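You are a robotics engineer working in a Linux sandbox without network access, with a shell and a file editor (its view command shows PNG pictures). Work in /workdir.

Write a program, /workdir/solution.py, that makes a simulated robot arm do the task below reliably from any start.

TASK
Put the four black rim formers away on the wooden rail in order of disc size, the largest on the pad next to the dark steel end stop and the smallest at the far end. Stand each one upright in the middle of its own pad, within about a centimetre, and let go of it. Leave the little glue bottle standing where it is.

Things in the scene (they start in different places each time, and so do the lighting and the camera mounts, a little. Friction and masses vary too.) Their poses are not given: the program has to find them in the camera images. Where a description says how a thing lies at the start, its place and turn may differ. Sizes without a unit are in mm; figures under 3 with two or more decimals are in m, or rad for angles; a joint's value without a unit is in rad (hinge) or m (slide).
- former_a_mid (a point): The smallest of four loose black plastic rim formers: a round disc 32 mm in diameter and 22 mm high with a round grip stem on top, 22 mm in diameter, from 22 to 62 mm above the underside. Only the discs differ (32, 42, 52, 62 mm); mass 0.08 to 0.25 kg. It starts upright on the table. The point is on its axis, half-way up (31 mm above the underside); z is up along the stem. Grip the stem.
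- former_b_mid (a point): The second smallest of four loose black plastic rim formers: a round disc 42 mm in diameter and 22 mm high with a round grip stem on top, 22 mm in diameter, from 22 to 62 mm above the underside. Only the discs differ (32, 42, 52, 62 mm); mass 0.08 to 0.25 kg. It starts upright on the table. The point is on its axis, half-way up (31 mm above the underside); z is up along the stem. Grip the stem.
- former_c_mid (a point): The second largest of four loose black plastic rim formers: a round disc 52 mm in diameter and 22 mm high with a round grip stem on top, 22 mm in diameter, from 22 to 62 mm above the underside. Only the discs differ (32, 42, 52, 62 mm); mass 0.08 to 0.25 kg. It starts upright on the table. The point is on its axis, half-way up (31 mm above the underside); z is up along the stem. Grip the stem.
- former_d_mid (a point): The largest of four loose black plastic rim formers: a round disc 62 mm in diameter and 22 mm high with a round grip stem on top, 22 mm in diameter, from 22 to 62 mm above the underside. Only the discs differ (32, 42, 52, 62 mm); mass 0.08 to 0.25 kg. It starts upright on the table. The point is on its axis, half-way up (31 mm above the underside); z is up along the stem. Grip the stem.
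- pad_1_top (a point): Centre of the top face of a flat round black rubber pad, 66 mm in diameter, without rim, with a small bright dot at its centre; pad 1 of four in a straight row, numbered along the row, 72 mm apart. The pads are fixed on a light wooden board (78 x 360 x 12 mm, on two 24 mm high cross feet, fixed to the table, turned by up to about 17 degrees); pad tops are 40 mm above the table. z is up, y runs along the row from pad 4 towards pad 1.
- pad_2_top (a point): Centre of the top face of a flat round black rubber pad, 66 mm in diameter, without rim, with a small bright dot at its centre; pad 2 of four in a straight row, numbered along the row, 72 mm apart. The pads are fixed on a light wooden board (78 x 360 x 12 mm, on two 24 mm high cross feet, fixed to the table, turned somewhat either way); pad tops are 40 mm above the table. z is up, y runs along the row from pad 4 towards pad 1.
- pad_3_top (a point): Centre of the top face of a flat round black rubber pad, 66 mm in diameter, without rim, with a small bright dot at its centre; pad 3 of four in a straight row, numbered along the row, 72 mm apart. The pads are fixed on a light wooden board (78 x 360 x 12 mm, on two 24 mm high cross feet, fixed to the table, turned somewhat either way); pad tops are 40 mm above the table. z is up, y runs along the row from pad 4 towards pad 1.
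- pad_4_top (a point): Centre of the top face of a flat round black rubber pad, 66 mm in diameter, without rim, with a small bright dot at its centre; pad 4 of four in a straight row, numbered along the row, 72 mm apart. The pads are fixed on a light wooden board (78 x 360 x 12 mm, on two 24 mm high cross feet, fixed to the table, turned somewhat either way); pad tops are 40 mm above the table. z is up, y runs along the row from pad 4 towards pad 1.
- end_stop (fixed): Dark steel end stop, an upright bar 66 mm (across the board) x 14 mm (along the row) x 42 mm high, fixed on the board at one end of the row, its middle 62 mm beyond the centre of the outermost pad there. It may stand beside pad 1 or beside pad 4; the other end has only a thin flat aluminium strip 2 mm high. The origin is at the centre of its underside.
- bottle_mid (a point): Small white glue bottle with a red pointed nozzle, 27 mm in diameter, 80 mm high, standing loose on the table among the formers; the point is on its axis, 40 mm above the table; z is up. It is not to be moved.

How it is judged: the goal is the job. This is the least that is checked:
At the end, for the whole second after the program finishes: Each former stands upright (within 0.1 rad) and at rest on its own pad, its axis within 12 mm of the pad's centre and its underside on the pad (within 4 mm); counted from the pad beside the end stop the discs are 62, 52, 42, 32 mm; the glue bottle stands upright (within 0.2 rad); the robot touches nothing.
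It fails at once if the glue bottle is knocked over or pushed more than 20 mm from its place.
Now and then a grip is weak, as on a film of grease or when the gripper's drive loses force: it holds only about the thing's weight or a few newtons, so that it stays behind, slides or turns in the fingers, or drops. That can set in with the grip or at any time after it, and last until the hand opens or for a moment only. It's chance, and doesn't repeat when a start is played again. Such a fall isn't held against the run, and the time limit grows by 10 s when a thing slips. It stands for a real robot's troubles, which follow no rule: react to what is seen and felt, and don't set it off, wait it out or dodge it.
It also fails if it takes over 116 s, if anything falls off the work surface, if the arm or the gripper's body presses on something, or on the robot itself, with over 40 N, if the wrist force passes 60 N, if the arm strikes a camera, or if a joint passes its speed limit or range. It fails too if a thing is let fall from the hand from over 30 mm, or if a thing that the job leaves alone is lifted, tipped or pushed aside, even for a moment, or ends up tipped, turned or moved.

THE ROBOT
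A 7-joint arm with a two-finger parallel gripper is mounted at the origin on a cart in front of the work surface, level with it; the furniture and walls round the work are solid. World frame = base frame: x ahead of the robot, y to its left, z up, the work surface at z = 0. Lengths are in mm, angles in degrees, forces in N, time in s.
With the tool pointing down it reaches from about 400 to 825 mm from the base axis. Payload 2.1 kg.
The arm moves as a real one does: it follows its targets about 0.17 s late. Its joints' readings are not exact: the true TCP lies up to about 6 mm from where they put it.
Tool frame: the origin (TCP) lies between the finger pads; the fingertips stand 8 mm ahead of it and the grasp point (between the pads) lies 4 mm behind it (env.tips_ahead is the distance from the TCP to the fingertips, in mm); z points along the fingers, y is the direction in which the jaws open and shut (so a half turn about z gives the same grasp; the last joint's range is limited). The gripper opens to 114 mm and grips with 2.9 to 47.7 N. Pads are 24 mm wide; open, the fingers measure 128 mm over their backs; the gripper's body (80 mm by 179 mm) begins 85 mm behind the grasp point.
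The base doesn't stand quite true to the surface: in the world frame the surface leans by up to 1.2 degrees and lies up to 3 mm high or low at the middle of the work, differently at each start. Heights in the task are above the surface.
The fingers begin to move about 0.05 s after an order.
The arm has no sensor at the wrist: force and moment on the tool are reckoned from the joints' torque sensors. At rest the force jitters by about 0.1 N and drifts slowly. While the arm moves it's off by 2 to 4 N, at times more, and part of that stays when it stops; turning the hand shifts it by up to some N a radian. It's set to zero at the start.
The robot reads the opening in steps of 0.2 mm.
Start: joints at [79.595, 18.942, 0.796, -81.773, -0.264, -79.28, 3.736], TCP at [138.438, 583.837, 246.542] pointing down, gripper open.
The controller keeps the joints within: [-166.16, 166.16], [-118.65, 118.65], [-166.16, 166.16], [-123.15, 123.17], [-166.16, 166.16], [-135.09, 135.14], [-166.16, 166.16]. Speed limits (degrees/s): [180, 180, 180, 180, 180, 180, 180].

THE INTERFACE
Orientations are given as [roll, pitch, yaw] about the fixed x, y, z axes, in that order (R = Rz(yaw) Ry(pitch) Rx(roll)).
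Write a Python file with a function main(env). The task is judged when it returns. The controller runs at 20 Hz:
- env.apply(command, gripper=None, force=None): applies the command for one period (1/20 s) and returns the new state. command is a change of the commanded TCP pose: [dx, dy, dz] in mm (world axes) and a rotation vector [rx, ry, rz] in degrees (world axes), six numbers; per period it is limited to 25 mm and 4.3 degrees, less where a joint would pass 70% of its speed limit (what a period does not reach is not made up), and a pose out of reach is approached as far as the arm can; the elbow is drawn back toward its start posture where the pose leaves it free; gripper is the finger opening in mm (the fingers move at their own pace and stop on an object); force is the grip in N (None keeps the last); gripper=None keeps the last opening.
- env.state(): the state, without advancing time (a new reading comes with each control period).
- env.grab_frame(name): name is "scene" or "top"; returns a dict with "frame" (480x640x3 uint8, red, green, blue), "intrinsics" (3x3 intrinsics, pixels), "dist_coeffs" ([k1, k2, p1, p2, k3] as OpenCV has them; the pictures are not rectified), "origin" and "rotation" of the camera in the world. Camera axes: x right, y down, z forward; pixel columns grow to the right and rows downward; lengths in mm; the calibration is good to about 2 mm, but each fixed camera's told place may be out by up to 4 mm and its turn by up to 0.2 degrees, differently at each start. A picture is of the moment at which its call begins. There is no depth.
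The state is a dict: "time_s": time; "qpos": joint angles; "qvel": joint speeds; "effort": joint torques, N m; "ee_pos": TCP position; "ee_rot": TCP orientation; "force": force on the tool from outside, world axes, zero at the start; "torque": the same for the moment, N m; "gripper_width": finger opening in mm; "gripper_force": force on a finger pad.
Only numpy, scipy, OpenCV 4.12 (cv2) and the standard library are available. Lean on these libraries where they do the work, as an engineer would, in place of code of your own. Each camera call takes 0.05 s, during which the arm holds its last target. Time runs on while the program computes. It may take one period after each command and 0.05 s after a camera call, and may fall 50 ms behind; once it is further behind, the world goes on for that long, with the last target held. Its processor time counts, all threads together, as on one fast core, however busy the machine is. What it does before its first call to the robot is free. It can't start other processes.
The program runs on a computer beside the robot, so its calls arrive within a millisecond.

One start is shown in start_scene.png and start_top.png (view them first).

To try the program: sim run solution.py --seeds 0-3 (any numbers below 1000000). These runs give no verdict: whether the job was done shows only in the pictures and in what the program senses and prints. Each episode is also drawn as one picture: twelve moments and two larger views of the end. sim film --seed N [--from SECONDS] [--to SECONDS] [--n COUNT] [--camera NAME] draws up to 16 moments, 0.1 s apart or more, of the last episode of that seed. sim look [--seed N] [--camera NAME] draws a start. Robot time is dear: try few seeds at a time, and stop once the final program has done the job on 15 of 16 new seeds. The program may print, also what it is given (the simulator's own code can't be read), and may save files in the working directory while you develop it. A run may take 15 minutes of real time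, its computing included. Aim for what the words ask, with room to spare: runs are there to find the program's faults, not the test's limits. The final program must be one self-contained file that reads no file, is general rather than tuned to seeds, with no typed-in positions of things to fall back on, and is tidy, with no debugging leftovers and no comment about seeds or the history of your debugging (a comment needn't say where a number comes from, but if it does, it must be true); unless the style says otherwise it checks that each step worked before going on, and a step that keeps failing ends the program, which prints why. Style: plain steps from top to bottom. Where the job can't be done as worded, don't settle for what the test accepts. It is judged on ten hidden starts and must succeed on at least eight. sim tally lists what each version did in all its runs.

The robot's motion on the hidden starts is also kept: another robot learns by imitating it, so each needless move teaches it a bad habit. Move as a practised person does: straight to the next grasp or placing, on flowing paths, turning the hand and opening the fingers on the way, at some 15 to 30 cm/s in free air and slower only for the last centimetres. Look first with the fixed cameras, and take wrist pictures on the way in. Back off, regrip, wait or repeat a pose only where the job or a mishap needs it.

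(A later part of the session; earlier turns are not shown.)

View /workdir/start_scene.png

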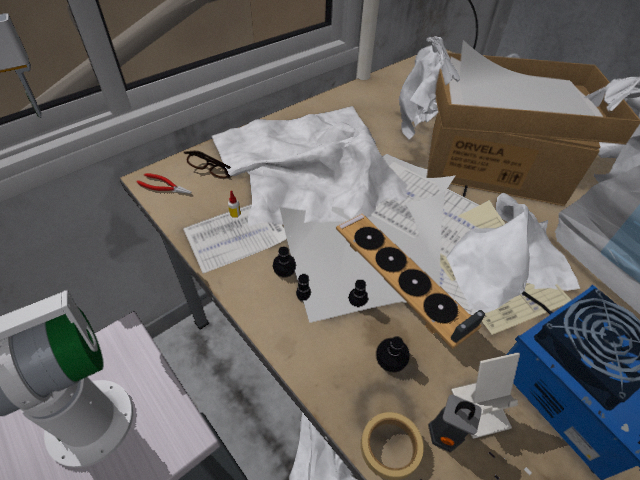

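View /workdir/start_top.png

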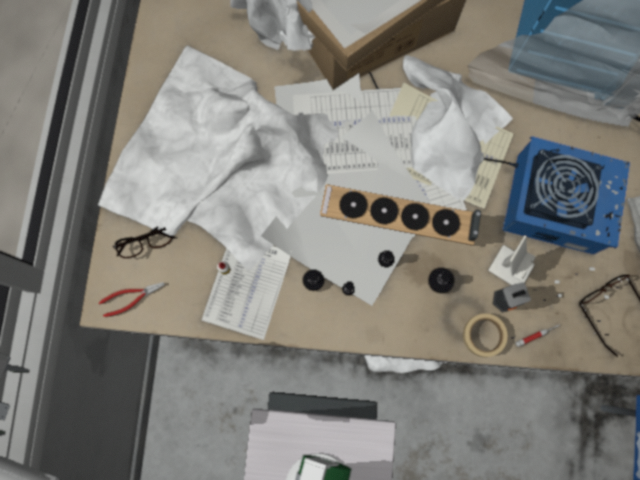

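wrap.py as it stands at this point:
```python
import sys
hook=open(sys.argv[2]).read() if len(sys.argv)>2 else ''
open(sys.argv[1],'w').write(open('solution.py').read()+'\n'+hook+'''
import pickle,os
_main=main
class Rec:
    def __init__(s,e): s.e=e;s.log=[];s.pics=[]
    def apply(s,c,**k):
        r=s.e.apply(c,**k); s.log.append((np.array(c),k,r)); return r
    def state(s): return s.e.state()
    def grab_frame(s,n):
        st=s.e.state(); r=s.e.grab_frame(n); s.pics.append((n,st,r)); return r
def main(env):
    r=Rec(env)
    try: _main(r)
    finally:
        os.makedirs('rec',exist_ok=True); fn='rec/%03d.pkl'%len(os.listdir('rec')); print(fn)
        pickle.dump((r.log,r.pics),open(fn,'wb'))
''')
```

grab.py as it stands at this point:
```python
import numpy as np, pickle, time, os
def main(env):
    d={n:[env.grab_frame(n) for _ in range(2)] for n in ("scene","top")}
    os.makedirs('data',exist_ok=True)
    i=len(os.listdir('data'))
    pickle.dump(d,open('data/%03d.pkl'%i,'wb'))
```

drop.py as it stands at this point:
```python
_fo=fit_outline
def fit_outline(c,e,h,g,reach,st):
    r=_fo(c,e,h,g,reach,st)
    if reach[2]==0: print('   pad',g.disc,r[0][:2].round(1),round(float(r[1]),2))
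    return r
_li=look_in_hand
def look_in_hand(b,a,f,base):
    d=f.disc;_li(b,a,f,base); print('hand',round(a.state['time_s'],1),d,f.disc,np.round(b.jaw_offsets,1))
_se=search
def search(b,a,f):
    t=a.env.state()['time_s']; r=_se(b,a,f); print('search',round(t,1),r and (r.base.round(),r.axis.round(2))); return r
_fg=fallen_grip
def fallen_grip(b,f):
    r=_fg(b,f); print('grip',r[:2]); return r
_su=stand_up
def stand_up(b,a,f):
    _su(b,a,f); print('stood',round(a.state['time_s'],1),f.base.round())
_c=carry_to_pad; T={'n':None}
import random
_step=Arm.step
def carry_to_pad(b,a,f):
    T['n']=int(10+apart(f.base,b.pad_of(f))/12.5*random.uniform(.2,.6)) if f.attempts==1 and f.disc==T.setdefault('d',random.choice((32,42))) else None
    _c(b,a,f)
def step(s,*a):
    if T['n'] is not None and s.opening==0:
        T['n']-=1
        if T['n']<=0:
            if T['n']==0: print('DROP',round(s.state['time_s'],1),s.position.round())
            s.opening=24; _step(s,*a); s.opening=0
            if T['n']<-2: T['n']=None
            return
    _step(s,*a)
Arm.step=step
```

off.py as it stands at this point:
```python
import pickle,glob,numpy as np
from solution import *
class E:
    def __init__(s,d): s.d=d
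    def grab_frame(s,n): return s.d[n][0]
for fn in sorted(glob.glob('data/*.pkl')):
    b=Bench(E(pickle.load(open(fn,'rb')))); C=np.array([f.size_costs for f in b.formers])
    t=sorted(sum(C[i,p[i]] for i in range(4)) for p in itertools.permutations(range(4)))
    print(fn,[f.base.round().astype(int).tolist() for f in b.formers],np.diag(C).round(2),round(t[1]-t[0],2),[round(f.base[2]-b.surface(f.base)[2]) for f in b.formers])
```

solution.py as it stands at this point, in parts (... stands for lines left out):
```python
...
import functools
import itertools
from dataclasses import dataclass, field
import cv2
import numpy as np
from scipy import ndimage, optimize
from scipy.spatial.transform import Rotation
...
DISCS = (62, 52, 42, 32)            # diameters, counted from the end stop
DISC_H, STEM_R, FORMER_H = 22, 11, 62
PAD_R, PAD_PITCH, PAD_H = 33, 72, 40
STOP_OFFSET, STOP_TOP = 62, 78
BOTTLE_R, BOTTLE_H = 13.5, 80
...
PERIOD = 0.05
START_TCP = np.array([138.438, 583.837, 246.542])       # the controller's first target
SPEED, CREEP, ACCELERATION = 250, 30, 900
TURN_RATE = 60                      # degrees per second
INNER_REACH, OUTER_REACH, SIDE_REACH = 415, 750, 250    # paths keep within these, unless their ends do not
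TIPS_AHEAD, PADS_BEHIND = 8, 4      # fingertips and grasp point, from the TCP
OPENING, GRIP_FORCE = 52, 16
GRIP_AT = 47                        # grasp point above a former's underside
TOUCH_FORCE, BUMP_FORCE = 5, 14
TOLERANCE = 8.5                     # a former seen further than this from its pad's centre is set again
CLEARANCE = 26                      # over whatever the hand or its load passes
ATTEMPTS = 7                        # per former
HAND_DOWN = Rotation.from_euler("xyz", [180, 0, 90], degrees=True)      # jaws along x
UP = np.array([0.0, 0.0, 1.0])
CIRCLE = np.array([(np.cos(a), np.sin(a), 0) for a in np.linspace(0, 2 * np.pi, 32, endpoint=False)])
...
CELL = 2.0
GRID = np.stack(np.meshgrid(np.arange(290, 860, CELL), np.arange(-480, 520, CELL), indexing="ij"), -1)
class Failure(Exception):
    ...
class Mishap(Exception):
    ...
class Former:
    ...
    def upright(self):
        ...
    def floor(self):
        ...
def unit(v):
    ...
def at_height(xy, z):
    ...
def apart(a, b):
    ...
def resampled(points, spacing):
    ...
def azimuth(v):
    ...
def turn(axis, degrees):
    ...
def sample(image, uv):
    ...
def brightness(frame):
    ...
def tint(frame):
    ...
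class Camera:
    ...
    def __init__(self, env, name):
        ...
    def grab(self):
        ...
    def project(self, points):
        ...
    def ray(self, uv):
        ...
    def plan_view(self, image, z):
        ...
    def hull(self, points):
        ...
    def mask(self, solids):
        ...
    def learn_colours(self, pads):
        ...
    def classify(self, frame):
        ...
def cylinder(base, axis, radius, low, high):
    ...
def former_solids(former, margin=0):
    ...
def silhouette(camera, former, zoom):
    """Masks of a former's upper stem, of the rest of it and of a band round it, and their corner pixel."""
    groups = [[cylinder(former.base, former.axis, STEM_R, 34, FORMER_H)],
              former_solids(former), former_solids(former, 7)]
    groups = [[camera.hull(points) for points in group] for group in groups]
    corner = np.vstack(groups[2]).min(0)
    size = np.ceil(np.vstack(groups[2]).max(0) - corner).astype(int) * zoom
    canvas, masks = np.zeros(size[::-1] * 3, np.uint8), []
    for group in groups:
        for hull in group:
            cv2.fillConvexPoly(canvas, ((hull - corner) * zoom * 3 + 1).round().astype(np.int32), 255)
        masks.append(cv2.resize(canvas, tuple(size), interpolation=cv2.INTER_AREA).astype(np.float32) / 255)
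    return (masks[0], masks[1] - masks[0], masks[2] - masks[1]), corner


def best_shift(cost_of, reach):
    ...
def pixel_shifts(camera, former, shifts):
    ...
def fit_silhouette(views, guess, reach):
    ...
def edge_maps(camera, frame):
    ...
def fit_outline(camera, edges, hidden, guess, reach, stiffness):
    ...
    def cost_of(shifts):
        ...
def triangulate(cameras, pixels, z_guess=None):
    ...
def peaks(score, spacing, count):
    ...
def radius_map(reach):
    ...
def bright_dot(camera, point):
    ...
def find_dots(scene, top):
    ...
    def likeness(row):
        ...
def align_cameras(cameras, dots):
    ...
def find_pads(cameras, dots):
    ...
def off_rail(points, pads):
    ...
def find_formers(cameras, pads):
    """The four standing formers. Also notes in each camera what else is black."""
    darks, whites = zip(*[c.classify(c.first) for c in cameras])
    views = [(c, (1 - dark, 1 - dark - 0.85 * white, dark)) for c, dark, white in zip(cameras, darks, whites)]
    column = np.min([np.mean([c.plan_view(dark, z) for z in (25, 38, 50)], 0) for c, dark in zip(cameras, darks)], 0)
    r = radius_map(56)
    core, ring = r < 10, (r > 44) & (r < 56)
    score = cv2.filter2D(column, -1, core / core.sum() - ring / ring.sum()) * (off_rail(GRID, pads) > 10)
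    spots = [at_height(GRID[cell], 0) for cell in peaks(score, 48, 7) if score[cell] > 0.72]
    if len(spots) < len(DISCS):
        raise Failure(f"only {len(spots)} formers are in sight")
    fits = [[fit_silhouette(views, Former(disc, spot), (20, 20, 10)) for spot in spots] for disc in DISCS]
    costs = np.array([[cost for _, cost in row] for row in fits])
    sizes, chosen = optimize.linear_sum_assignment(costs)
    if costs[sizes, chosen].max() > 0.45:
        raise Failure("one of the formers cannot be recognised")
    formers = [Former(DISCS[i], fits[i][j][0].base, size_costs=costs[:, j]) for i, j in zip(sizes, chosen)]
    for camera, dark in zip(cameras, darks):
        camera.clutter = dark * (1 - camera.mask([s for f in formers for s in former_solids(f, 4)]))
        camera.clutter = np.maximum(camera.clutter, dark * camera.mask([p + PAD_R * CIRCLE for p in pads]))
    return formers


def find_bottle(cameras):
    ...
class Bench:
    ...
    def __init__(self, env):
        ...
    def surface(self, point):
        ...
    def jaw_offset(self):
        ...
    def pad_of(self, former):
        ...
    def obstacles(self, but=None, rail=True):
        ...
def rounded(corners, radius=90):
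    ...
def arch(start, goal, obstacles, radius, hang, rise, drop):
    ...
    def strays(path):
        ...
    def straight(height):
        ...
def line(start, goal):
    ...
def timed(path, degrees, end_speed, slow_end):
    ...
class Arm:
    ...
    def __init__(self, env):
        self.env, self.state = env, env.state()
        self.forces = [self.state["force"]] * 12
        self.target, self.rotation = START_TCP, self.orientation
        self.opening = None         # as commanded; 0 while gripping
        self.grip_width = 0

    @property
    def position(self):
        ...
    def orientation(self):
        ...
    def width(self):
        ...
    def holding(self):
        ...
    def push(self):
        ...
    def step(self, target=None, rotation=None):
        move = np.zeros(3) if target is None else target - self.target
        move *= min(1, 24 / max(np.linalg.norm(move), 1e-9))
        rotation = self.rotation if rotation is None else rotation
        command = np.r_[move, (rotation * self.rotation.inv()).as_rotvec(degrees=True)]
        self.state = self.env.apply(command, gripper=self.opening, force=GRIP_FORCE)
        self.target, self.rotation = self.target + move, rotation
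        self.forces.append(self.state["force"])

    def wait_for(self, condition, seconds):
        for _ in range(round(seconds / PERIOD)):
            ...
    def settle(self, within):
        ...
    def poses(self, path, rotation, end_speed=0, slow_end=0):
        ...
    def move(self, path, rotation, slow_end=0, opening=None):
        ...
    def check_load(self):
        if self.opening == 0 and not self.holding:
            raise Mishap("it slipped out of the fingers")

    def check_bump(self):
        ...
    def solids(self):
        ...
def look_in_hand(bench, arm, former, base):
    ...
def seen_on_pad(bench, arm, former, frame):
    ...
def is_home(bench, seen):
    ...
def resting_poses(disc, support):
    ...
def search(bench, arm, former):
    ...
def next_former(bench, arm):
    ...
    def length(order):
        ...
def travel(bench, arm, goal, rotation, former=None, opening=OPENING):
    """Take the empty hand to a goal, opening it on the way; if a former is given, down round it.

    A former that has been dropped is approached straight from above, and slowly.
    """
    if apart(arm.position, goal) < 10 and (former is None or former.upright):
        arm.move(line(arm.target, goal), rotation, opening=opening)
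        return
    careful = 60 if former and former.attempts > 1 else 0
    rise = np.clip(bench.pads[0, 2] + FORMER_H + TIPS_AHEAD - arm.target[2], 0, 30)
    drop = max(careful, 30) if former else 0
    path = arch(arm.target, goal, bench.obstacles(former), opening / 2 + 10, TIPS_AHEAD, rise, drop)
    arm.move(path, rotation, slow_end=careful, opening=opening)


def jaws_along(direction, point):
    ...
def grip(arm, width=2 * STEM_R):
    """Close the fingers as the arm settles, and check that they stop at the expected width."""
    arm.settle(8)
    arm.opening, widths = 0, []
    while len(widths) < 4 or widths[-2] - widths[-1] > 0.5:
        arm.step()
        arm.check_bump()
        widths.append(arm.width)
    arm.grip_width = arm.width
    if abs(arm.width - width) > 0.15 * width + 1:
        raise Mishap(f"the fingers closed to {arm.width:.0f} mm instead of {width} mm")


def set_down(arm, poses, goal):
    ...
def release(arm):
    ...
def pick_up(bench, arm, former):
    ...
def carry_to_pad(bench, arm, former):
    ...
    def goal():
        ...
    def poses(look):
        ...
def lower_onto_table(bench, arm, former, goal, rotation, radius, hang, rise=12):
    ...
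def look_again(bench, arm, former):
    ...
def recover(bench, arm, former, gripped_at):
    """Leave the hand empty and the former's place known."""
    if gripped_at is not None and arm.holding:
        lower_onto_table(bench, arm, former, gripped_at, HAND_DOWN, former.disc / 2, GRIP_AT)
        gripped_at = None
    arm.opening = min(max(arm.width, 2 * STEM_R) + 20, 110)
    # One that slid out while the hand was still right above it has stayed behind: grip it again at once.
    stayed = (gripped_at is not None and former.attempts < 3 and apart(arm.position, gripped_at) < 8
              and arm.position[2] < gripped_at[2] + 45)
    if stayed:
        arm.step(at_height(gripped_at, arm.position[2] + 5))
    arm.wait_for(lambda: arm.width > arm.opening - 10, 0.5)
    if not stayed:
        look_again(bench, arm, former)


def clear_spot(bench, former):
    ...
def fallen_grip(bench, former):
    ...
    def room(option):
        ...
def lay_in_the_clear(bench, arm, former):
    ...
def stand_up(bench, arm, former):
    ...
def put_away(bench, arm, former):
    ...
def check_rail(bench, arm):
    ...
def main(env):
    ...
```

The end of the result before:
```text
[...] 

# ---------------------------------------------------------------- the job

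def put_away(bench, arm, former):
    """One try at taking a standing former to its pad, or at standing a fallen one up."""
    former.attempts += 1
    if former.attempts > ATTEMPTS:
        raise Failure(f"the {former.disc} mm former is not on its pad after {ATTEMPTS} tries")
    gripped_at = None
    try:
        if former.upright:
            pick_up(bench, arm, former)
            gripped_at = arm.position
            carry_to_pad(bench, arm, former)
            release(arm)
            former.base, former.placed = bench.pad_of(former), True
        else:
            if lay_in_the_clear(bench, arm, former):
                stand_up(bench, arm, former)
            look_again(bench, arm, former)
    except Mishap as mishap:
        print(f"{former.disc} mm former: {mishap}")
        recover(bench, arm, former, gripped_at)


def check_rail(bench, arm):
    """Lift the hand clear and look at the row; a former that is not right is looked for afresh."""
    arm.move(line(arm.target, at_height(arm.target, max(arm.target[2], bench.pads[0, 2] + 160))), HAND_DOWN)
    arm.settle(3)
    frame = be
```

```bash
cd /workdir; python3 - <<'E'
s=open('/workdir/solution.py').read()
def rep(a,b):
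    global s
    assert s.count(a)==1,(a,s.count(a)); s=s.replace(a,b)
rep('''        if self.opening == 0 and not self.holding:
''','''        if self.opening == 0 and not self.holding:
            self.opening = self.grip_width + 20
            self.step(at_height(self.target, self.position[2] + 5))     # do not come down on what has dropped
''')
rep('''    arm.opening = min(max(arm.width, 2 * STEM_R) + 20, 110)
    # One that slid out while the hand was still right above it has stayed behind: grip it again at once.
    stayed = (gripped_at is not None and former.attempts < 3 and apart(arm.position, gripped_at) < 8
              and arm.position[2] < gripped_at[2] + 45)
    if stayed:
        arm.step(at_height(gripped_at, arm.position[2] + 5))
    arm.wait_for(lambda: arm.width > arm.opening - 10, 0.5)
    if not stayed:
        look_again(bench, arm, former)
''','''    if arm.opening == 0:
        arm.opening = max(arm.width, 2 * STEM_R) + 20
    # One that slid out while the hand was still right above it has stayed behind: it needs no new look.
    stayed = (gripped_at is not None and former.attempts < 4 and apart(arm.held_last, gripped_at) < 6
              and arm.held_last[2] < gripped_at[2] + 36)
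    if stayed:
        arm.step(at_height(gripped_at, arm.target[2]))
    arm.wait_for(lambda: arm.width > arm.opening - 10, 0.5)
    if not stayed:
        look_again(bench, arm, former)
''')
rep("        self.grip_width = 0\n","        self.grip_width = 0\n        self.held_last = None       # where the TCP was when the fingers last held something\n")
rep('''        self.forces.append(self.state["force"])
''','''        self.forces.append(self.state["force"])
        if self.holding:
            self.held_last = self.position
''')
rep("    arm.grip_width = arm.width\n","    arm.grip_width, arm.held_last = arm.width, arm.position\n")
rep('''    if apart(arm.position, goal) < 10 and (former''','''    if apart(arm.target, goal) < 10 and (former''')
open('/workdir/solution.py','w').write(s)
E
for s in 107 108 109 116 117 118 124 125 126 127; do sim look --seed $s >/dev/null; done
python3 - <<'E'
import cv2,pickle,glob,numpy as np
D={fn:pickle.load(open(fn,'rb'))['scene'][0]['frame'][...,::-1].astype(int) for fn in sorted(glob.glob('/workdir/data/*'))[12:]}
for s in (107,108,109,116,117,118,124,125,126,127):
    im=cv2.imread('/workdir/pics/look_%d.png'%s); print(s,min((np.abs(d-im).mean().round(1),f[-7:]) for f,d in D.items()))
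E
```

```text
[ WARN:0@0.388] global loadsave.cpp:275 findDecoder imread_('/workdir/pics/look_107.png'): can't open/read file: check file path/integrity
Traceback (most recent call last):
  File "<stdin>", line 4, in <module>
  File "<stdin>", line 4, in <genexpr>
TypeError: unsupported operand type(s) for -: 'int' and 'NoneType'
```

```bash
cd /workdir; ls -t pics | head -12; python3 - <<'E'
import cv2,pickle,glob,numpy as np
D={fn:pickle.load(open(fn,'rb'))['scene'][0]['frame'][...,::-1].astype(int) for fn in sorted(glob.glob('/workdir/data/*'))[12:]}
import os
for s,f in zip((107,108,109,116,117,118,124,125,126,127),sorted(glob.glob('/workdir/pics/look_*'),key=os.path.getmtime)[-10:]):
    im=cv2.imread(f); print(s,f,min((np.abs(d-im).mean().round(1),f[-7:]) for f,d in D.items()))
E
```

```text
look_12.png
look_11.png
look_10.png
look_9.png
look_8.png
look_7.png
look_6.png
look_5.png
look_4.png
look_3.png
z.png
film_37_19.png
107 /workdir/pics/look_3.png (np.float64(0.0), '017.pkl')
108 /workdir/pics/look_4.png (np.float64(0.0), '020.pkl')
109 /workdir/pics/look_5.png (np.float64(0.0), '023.pkl')
116 /workdir/pics/look_6.png (np.float64(0.0), '029.pkl')
117 /workdir/pics/look_7.png (np.float64(0.0), '028.pkl')
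118 /workdir/pics/look_8.png (np.float64(0.0), '030.pkl')
124 /workdir/pics/look_9.png (np.float64(0.0), '036.pkl')
125 /workdir/pics/look_10.png (np.float64(0.0), '037.pkl')
126 /workdir/pics/look_11.png (np.float64(0.0), '038.pkl')
127 /workdir/pics/look_12.png (np.float64(0.0), '039.pkl')
```

```bash
cd /workdir; python3 wrap.py dev.py trace.py; sim run dev.py --seeds 108,116,125,127
```

```text
seed 108: ran (22.52 s, 0.47 s of it while the program computed)
  peaks (forces smoothed over 0.04 s; joint_speed as a share of its limit): {'wrist_N': 10.2, 'joint_speed': 0.21}
  printed:
    hand 3.9 42 42 [-2.6]
    32 mm former: it slipped out of the fingers
    hand 10.5 32 32 [-2.6]
    hand 14.3 52 52 [-2.6  0. ]
    hand 18.3 62 62 [-2.6  0.  -0.5]
       pad 62 [ 0.9 -2.1] 0.63
       pad 52 [3.  1.3] 0.75
       pad 42 [3.9 3.9] 0.67
       pad 32 [3.9 3. ] 0.7
    All four formers stand on their pads.
    rec/025.pkl
seed 116: ran (25.21 s, 0.31 s of it while the program computed)
  peaks (forces smoothed over 0.04 s; joint_speed as a share of its limit): {'wrist_N': 10.32, 'joint_speed': 0.21}
  printed:
    62 mm former: it slipped out of the fingers
    hand 5.1 62 62 [-3.1]
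    hand 10.7 32 32 [-3.1 -1.3]
    hand 16.1 52 52 [-3.1 -1.3  1.5]
    hand 21.1 42 42 [-3.1 -1.3  1.5 -0.3]
       pad 62 [ 2.1 -1.7] 0.74
       pad 52 [1.3 0. ] 0.68
       pad 42 [3.  1.7] 0.7
       pad 32 [5.1 1.3] 0.71
    All four formers stand on their pads.
    rec/027.pkl
seed 125: ran (22.84 s, 0.39 s of it while the program computed)
  peaks (forces smoothed over 0.04 s; joint_speed as a share of its limit): {'wrist_N': 9.73, 'joint_speed': 0.22}
  printed:
    hand 4.2 42 42 [-2.6]
    hand 8.7 62 62 [-2.6 -1.4]
    hand 13.0 52 52 [-2.6 -1.4 -0.9]
    hand 17.8 32 32 [-2.6 -1.4 -0.9 -0.9]
       pad 62 [3. 3.] 0.66
       pad 52 [3.  0.9] 0.65
       pad 42 [1.3 2.1] 0.61
       pad 32 [0.9 3.9] 0.67
    All four formers stand on their pads.
    rec/024.pkl
seed 127: ran (22.32 s, 0.42 s of it while the program computed)
  peaks (forces smoothed over 0.04 s; joint_speed as a share of its limit): {'wrist_N': 16.09, 'joint_speed': 0.21}
  printed:
    hand 4.5 52 52 [-1.4]
    hand 9.0 42 42 [-1.4 -0.2]
    hand 13.2 62 62 [-1.4 -0.2  1.8]
    hand 17.2 32 32 [-1.4 -0.2  1.8  0.1]
       pad 62 [ 0.9 -0.9] 0.66
       pad 52 [1.7 0. ] 0.68
       pad 42 [2.1 0. ] 0.7
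       pad 32 [ 2.1 -0.9] 0.43
    All four formers stand on their pads.
    rec/026.pkl
seed 108 drawn, picture: /workdir/pics/film_69_108.png
seed 116 drawn, picture: /workdir/pics/film_69_116.png
seed 125 drawn, picture: /workdir/pics/film_69_125.png
seed 127 drawn, picture: /workdir/pics/film_69_127.png
4 run
```

```bash
cd /workdir; sed -i "s/random.choice((32,42))/random.choice((42,52,62))/; s/random.uniform(.2,.6)/random.uniform(.5,1.0)/" drop.py; python3 wrap.py dev.py drop.py; sim run dev.py --seeds 20-22 | grep -v "  pad"
```

```text
seed 20: ran (50.38 s, 1.53 s of it while the program computed)
  peaks (forces smoothed over 0.04 s; joint_speed as a share of its limit): {'wrist_N': 15.78, 'joint_speed': 0.39}
  printed:
    hand 3.8 32 32 [-0.6]
    hand 8.8 62 62 [-0.6  3. ]
    DROP 9.2 [475. -98. 154.]
    62 mm former: it slipped out of the fingers
    search 11.9 (array([445., -72.,  35.]), array([-0.8 ,  0.4 , -0.45]))
    hand 15.1 52 52 [-0.6  3.  -0.4]
    hand 19.8 42 42 [-0.6  3.  -0.4  0.6]
    grip (47, 22)
    stood 38.8 [699.   3.   3.]
    search 41.8 (array([703.,   4.,  -2.]), array([0., 0., 1.]))
    All four formers stand on their pads.
    rec/028.pkl
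seed 21: ran (48.58 s, 1.33 s of it while the program computed)
  peaks (forces smoothed over 0.04 s; joint_speed as a share of its limit): {'wrist_N': 15.58, 'joint_speed': 0.58}
  printed:
    hand 3.6 62 62 [-0.6]
    hand 9.0 32 32 [-0.6  2.7]
    hand 13.0 42 42 [-0.6  2.7  4.9]
    DROP 13.4 [577. -25. 120.]
    42 mm former: it slipped out of the fingers
    search 16.6 (array([550.,  -9.,  27.]), array([-0.94,  0.24, -0.24]))
    hand 20.7 52 52 [-0.6  2.7  4.9  7.3]
    grip (47, 22)
    stood 38.6 [461. -34.   5.]
    search 40.9 (array([463., -27.,   2.]), array([0., 0., 1.]))
    All four formers stand on their pads.
    rec/029.pkl
seed 22: ran (58.74 s, 0.99 s of it while the program computed)
  peaks (forces smoothed over 0.04 s; joint_speed as a share of its limit): {'wrist_N': 19.81, 'joint_speed': 0.59}
  printed:
    hand 3.6 62 62 [-4.]
    42 mm former: it slipped out of the fingers
    hand 10.9 42 42 [-4.  -0.5]
    hand 15.3 32 32 [-4.  -0.5 -2.5]
    hand 19.4 52 52 [-4.  -0.5 -2.5 -1.6]
    DROP 20.0 [531. -33. 120.]
    52 mm former: it slipped out of the fingers
    search 23.1 (array([519., -65.,  32.]), array([-0.93, -0.07, -0.35]))
    grip (11.0, 52)
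    search 34.0 (array([426., 134.,  29.]), array([ 0.3 , -0.89, -0.35]))
    grip (47, 22)
    stood 48.1 [432. 125.  -3.]
    search 50.5 (array([433., 129.,  -3.]), array([0., 0., 1.]))
    All four formers stand on their pads.
    rec/030.pkl
seed 20 drawn, picture: /workdir/pics/film_72_20.png
seed 21 drawn, picture: /workdir/pics/film_72_21.png
seed 22 drawn, picture: /workdir/pics/film_72_22.png
3 run
```

```bash
cd /workdir; sim run solution.py --seeds 200-215 | tee final.log | grep -v drawn; python3 - <<'E'
import re,cv2,numpy as np
T=[]
for s,f in re.findall(r'seed (\d+) drawn, picture: (\S+)',open('/workdir/final.log').read()):
    im=cv2.imread(f)[675+110:675+400,600+130:600+490]; im=cv2.resize((255*(im/255)**.7).astype('u1'),(500,403),interpolation=cv2.INTER_CUBIC); cv2.putText(im,s,(5,25),0,.8,(0,0,255),2); T.append(im)
print(len(T))
while len(T)%4: T.append(0*im)
cv2.imwrite('/workdir/pics/z.png',np.vstack([np.hstack(T[i:i+4]) for i in range(0,len(T),4)]))
E
```

View /workdir/pics/z.png

```text
seed 200: ran (20.92 s, 0.33 s of it while the program computed)
  peaks (forces smoothed over 0.04 s; joint_speed as a share of its limit): {'wrist_N': 10.9, 'joint_speed': 0.22}
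  printed:
    All four formers stand on their pads.
seed 201: ran (20.85 s, 0.25 s of it while the program computed)
  peaks (forces smoothed over 0.04 s; joint_speed as a share of its limit): {'wrist_N': 12.25, 'joint_speed': 0.2}
  printed:
    All four formers stand on their pads.
seed 202: ran (21.97 s, 0.23 s of it while the program computed)
  peaks (forces smoothed over 0.04 s; joint_speed as a share of its limit): {'wrist_N': 11.54, 'joint_speed': 0.21}
  printed:
    All four formers stand on their pads.
seed 203: ran (21.72 s, 0.17 s of it while the program computed)
  peaks (forces smoothed over 0.04 s; joint_speed as a share of its limit): {'wrist_N': 9.62, 'joint_speed': 0.21}
  printed:
    All four formers stand on their pads.
seed 204: ran (21.19 s, 0.29 s of it while the program computed)
  peaks (forces smoothed over 0.04 s; joint_speed as a share of its limit): {'wrist_N': 12.43, 'joint_speed': 0.21}
  printed:
    All four formers stand on their pads.
seed 205: ran (22.95 s, 0.3 s of it while the program computed)
  peaks (forces smoothed over 0.04 s; joint_speed as a share of its limit): {'wrist_N': 9.44, 'joint_speed': 0.21}
  printed:
    All four formers stand on their pads.
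seed 206: stopped at 8.32 s: the force at the wrist passed 60 N (8.32 s, 0.13 s of it while the program computed)
  peaks (forces smoothed over 0.04 s; joint_speed as a share of its limit): {'wrist_N': 63.34, 'joint_speed': 0.24}
seed 207: ran (22.22 s, 0.47 s of it while the program computed)
  peaks (forces smoothed over 0.04 s; joint_speed as a share of its limit): {'wrist_N': 14.47, 'joint_speed': 0.21}
  printed:
    All four formers stand on their pads.
seed 208: ran (22.02 s, 0.22 s of it while the program computed)
  peaks (forces smoothed over 0.04 s; joint_speed as a share of its limit): {'wrist_N': 14.62, 'joint_speed': 0.2}
  printed:
    All four formers stand on their pads.
seed 209: ran (29.57 s, 0.42 s of it while the program computed)
  peaks (forces smoothed over 0.04 s; joint_speed as a share of its limit): {'wrist_N': 11.06, 'joint_speed': 0.21}
  printed:
    52 mm former: it slipped out of the fingers
    All four formers stand on their pads.
seed 210: ran (22.58 s, 0.28 s of it while the program computed)
  peaks (forces smoothed over 0.04 s; joint_speed as a share of its limit): {'wrist_N': 10.76, 'joint_speed': 0.19}
  printed:
    All four formers stand on their pads.
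seed 211: ran (21.16 s, 0.31 s of it while the program computed)
  peaks (forces smoothed over 0.04 s; joint_speed as a share of its limit): {'wrist_N': 13.02, 'joint_speed': 0.2}
  printed:
    All four formers stand on their pads.
seed 212: ran (23.04 s, 0.29 s of it while the program computed)
  peaks (forces smoothed over 0.04 s; joint_speed as a share of its limit): {'wrist_N': 9.07, 'joint_speed': 0.19}
  printed:
    All four formers stand on their pads.
seed 213: ran (23.77 s, 0.22 s of it while the program computed)
  peaks (forces smoothed over 0.04 s; joint_speed as a share of its limit): {'wrist_N': 9.89, 'joint_speed': 0.24}
  printed:
    32 mm former: it slipped out of the fingers
    All four formers stand on their pads.
seed 214: ran (21.67 s, 0.23 s of it while the program computed)
  peaks (forces smoothed over 0.04 s; joint_speed as a share of its limit): {'wrist_N': 16.88, 'joint_speed': 0.22}
  printed:
    All four formers stand on their pads.
seed 215: ran (22.19 s, 0.24 s of it while the program computed)
  peaks (forces smoothed over 0.04 s; joint_speed as a share of its limit): {'wrist_N': 11.92, 'joint_speed': 0.21}
  printed:
    All four formers stand on their pads.
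16 run
16
```

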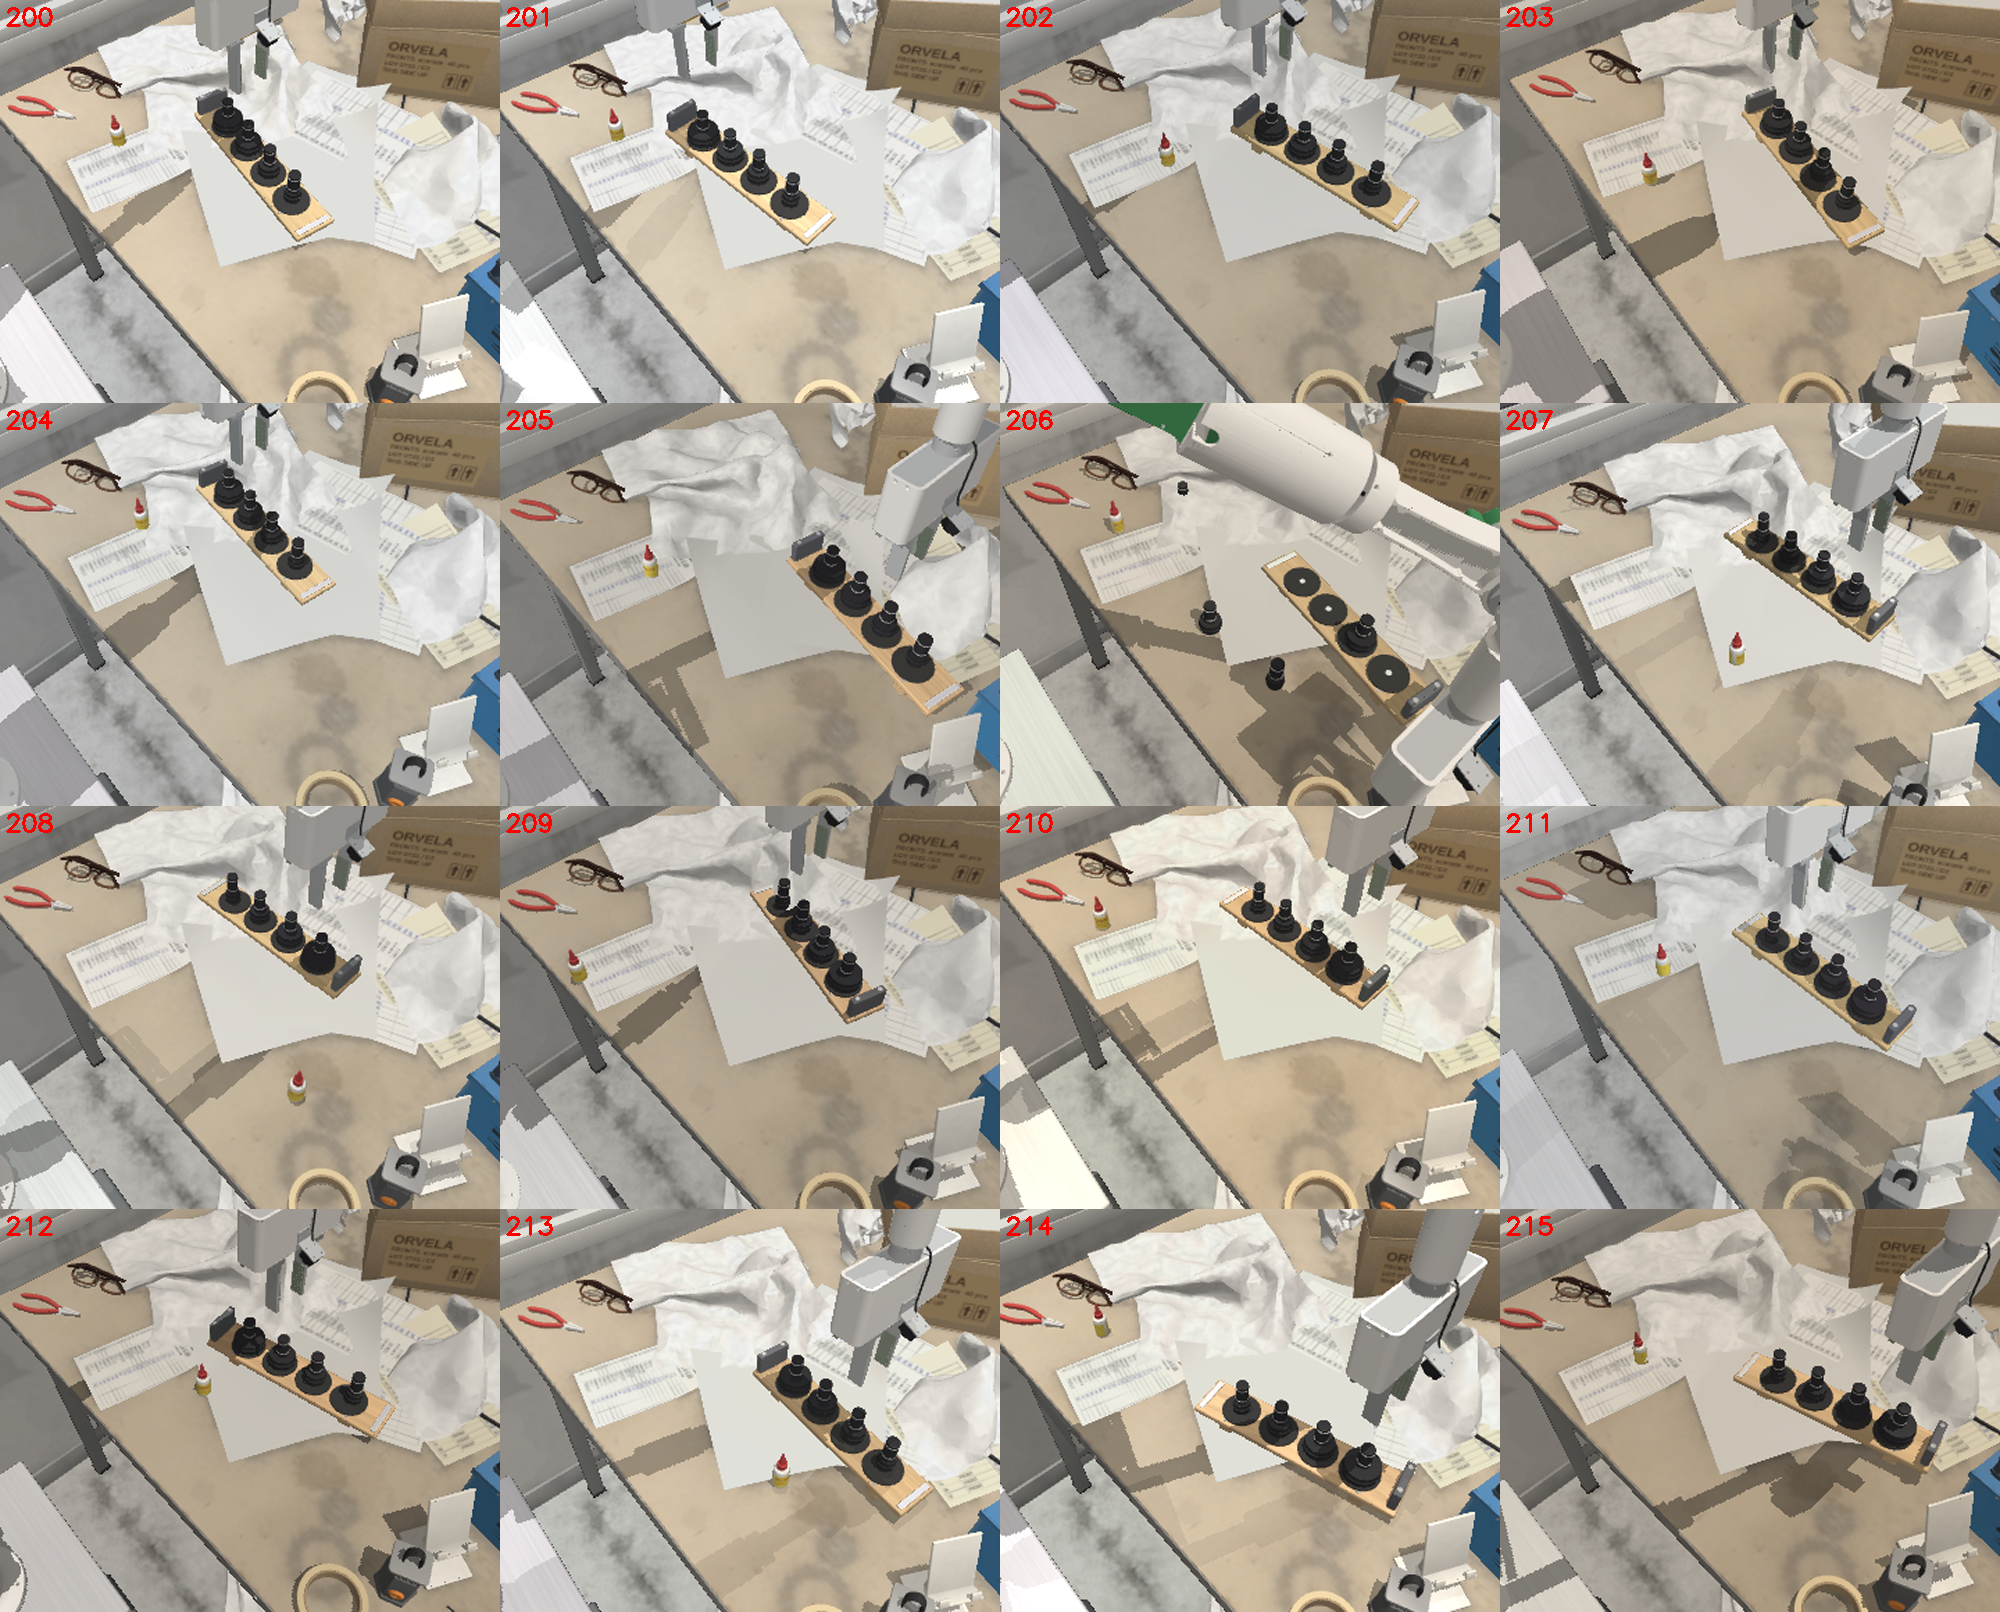

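```bash
cd /workdir; sim run grab.py --seeds 206 | head -1; cp solution.py v1.py; python3 - <<'E'
s=open('/workdir/solution.py').read()
def rep(a,b):
    global s
    assert s.count(a)==1,(a,s.count(a)); s=s.replace(a,b)
rep("STEM_R, 34, FORMER_H)],","STEM_R, 48, FORMER_H)],")
rep("for z in (25, 38, 50)], 0)","for z in (48, 56)], 0)")
rep("core, ring = r < 10,","core, ring = r < 7,")
open('/workdir/solution.py','w').write(s)
E
cat > off3.py <<'E'
exec(open('off.py').read().split('for fn')[0])
A=[]
for fn in sorted(glob.glob('data/*.pkl')):
    e=E(pickle.load(open(fn,'rb'))); cameras=[Camera(e,'scene'),Camera(e,'top')]; dots=find_dots(*cameras); align_cameras(cameras,dots); pads=find_pads(cameras,dots)
    for c in cameras:c.learn_colours(pads)
    darks, whites = zip(*[c.classify(c.first) for c in cameras])
    views = [(c, (1 - dark, 1 - dark - 0.85 * white, dark)) for c, dark, white in zip(cameras, darks, whites)]
    column = np.min([np.mean([c.plan_view(dark, z) for z in (48,56)], 0) for c, dark in zip(cameras, darks)], 0)
    r = radius_map(56); core, ring = r < 7, (r > 44) & (r < 56)
    score = cv2.filter2D(column, -1, core / core.sum() - ring / ring.sum()) * (off_rail(GRID, pads) > 10)
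    for cell in peaks(score,48,8):
        if score[cell]<.5: continue
        f,cost=min((fit_silhouette(views,Former(d,at_height(GRID[cell],0)),(20,20,10)) for d in DISCS),key=lambda x:x[1])
        tip=[(d*(m:=c.mask([cylinder(f.base,UP,8,52,60)]))).sum()/m.sum() for c,d in zip(cameras,darks)]
        band=[(d*(m:=c.mask(former_solids(f,14))-c.mask(former_solids(f,4)))).sum()/m.sum() for c,d in zip(cameras,darks)]
        A.append([int(fn[5:8]),*f.base,score[cell],cost,*tip,*band])
A=np.array(A); np.set_printoptions(precision=2,suppress=True,linewidth=200,threshold=99999)
true=(A[:,2]>-320)&(A[:,2]<375)&(A[:,1]<600)
print(true.sum(),np.percentile(A[true][:,4:],[0,2,50,98,100],axis=0)); print(A[A[:,0]==40]); print(A[true&((A[:,5]>.27)|(A[:,4]<.85)|(A[:,8:].max(1)>.15))])
F=A[~true]; print(len(F),np.percentile(F[:,4:],[0,2,50,98,100],axis=0)); print(F[np.argsort(F[:,5])[:25]])
E
python3 off3.py
```

```text
seed 206: ran (1.5 s)
165 [[0.8  0.03 0.8  0.72 0.   0.  ]
 [0.97 0.04 0.86 0.96 0.   0.  ]
 [1.   0.11 1.   1.   0.01 0.  ]
 [1.   0.29 1.   1.   0.12 0.13]
 [1.   0.56 1.   1.   0.17 0.25]]
[[  40.    422.    141.62    0.24    1.      0.07    0.91    1.      0.      0.  ]
 [  40.    438.95 -156.95    0.      1.      0.25    0.98    1.      0.03    0.09]
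 [  40.    425.05   -6.95   -3.57    1.      0.17    1.      1.      0.01    0.08]
 [  40.    565.05  269.71   -1.9     0.96    0.16    0.98    0.96    0.09    0.  ]
 [  40.    437.05 -388.95  -11.43    0.91    0.44    0.47    0.82    0.22    0.32]
 [  40.    693.71 -450.38   11.43    0.84    0.54    0.58    0.77    0.39    0.51]
 [  40.    524.86  398.86   11.43    0.57    0.46    0.      0.1     0.07    0.07]
 [  40.    476.    482.95    6.9     0.55    0.74    0.48    1.      0.33    0.07]]
[[  11.    455.62 -288.38  -11.43    0.8     0.56    0.8     0.72    0.14    0.25]
 [  12.    518.95 -203.05   -4.76    0.98    0.29    1.      1.      0.07    0.09]
 [  20.    431.62 -254.     -1.43    0.99    0.31    0.99    0.99    0.12    0.1 ]
 [  23.    455.33  184.38   -9.05    1.      0.09    0.98    1.      0.17    0.  ]
 [  28.    419.62 -252.     -1.43    0.98    0.27    1.      1.      0.13    0.15]
 [  35.    438.38 -220.95   -1.9     0.98    0.2     1.      1.      0.1     0.17]
 [  37.    385.62 -234.95    0.71    0.97    0.34    0.94    1.      0.      0.04]]
118 [[0.5  0.24 0.   0.   0.02 0.01]
 [0.51 0.26 0.   0.03 0.07 0.01]
 [0.78 0.45 0.45 0.5  0.17 0.11]
 [0.98 0.79 0.87 0.97 0.4  0.51]
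 [0.98 0.86 0.92 1.   0.52 0.62]]
[[ 29.   706.19 211.14 -11.43   0.8    0.24   0.58   0.83   0.1    0.03]
 [  6.   706.38 213.9  -11.43   0.81   0.25   0.61   0.78   0.11   0.02]
 [ 33.   701.05 210.   -11.43   0.89   0.26   0.85   0.74   0.13   0.01]
 [ 37.   697.43 213.33   6.43   0.95   0.26   0.71   0.88   0.17   0.05]
 [ 19.   703.33 220.     3.33   0.93   0.26   0.74   0.81   0.15   0.03]
 [  4.   699.62 212.67 -11.43   0.79   0.27   0.7    0.62   0.1    0.01]
 [ 25.   707.24 214.29 -11.43   0.81   0.27   0.81   0.66   0.12   0.01]
 [ 27.   698.95 210.38 -11.43   0.8    0.27   0.6    0.7    0.09   0.02]
 [ 15.   688.   224.38  11.43   0.98   0.27   0.88   0.89   0.3    0.11]
 [  8.   706.95 205.9  -11.43   0.78   0.27   0.54   0.58   0.18   0.02]
 [  9.   707.05 216.   -11.43   0.9    0.27   0.85   0.81   0.14   0.02]
 [  7.   706.57 214.   -11.43   0.83   0.27   0.92   0.67   0.15   0.01]
 [ 26.   704.   210.67 -11.43   0.87   0.27   0.85   0.77   0.15   0.03]
 [ 14.   698.38 216.95   3.1    0.91   0.28   0.7    0.79   0.15   0.04]
 [ 34.   703.9  208.38 -11.43   0.87   0.28   0.74   0.78   0.13   0.04]
 [ 20.   711.9  194.95 -11.43   0.66   0.28   0.49   0.66   0.07   0.06]
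 [ 17.   705.9  209.71 -11.43   0.84   0.29   0.67   0.75   0.18   0.02]
 [ 38.   705.24 213.33 -11.43   0.72   0.29   0.65   0.7    0.11   0.03]
 [  2.   707.24 216.1  -11.43   0.71   0.29   0.62   0.89   0.14   0.12]
 [ 31.   705.33 192.    -8.81   0.53   0.29   0.65   0.28   0.1    0.04]
 [ 30.   684.29 229.33  11.43   0.7    0.3    0.48   0.45   0.17   0.04]
 [  3.   671.14 246.86  -7.86   0.51   0.31   0.8    0.04   0.19   0.03]
 [ 13.   694.95 218.38   6.19   0.74   0.31   0.62   0.56   0.25   0.03]
 [ 24.   686.57 237.33 -11.43   0.53   0.32   0.69   0.26   0.17   0.04]
 [ 23.   687.52 230.86  11.43   0.56   0.32   0.35   0.37   0.21   0.13]]
```

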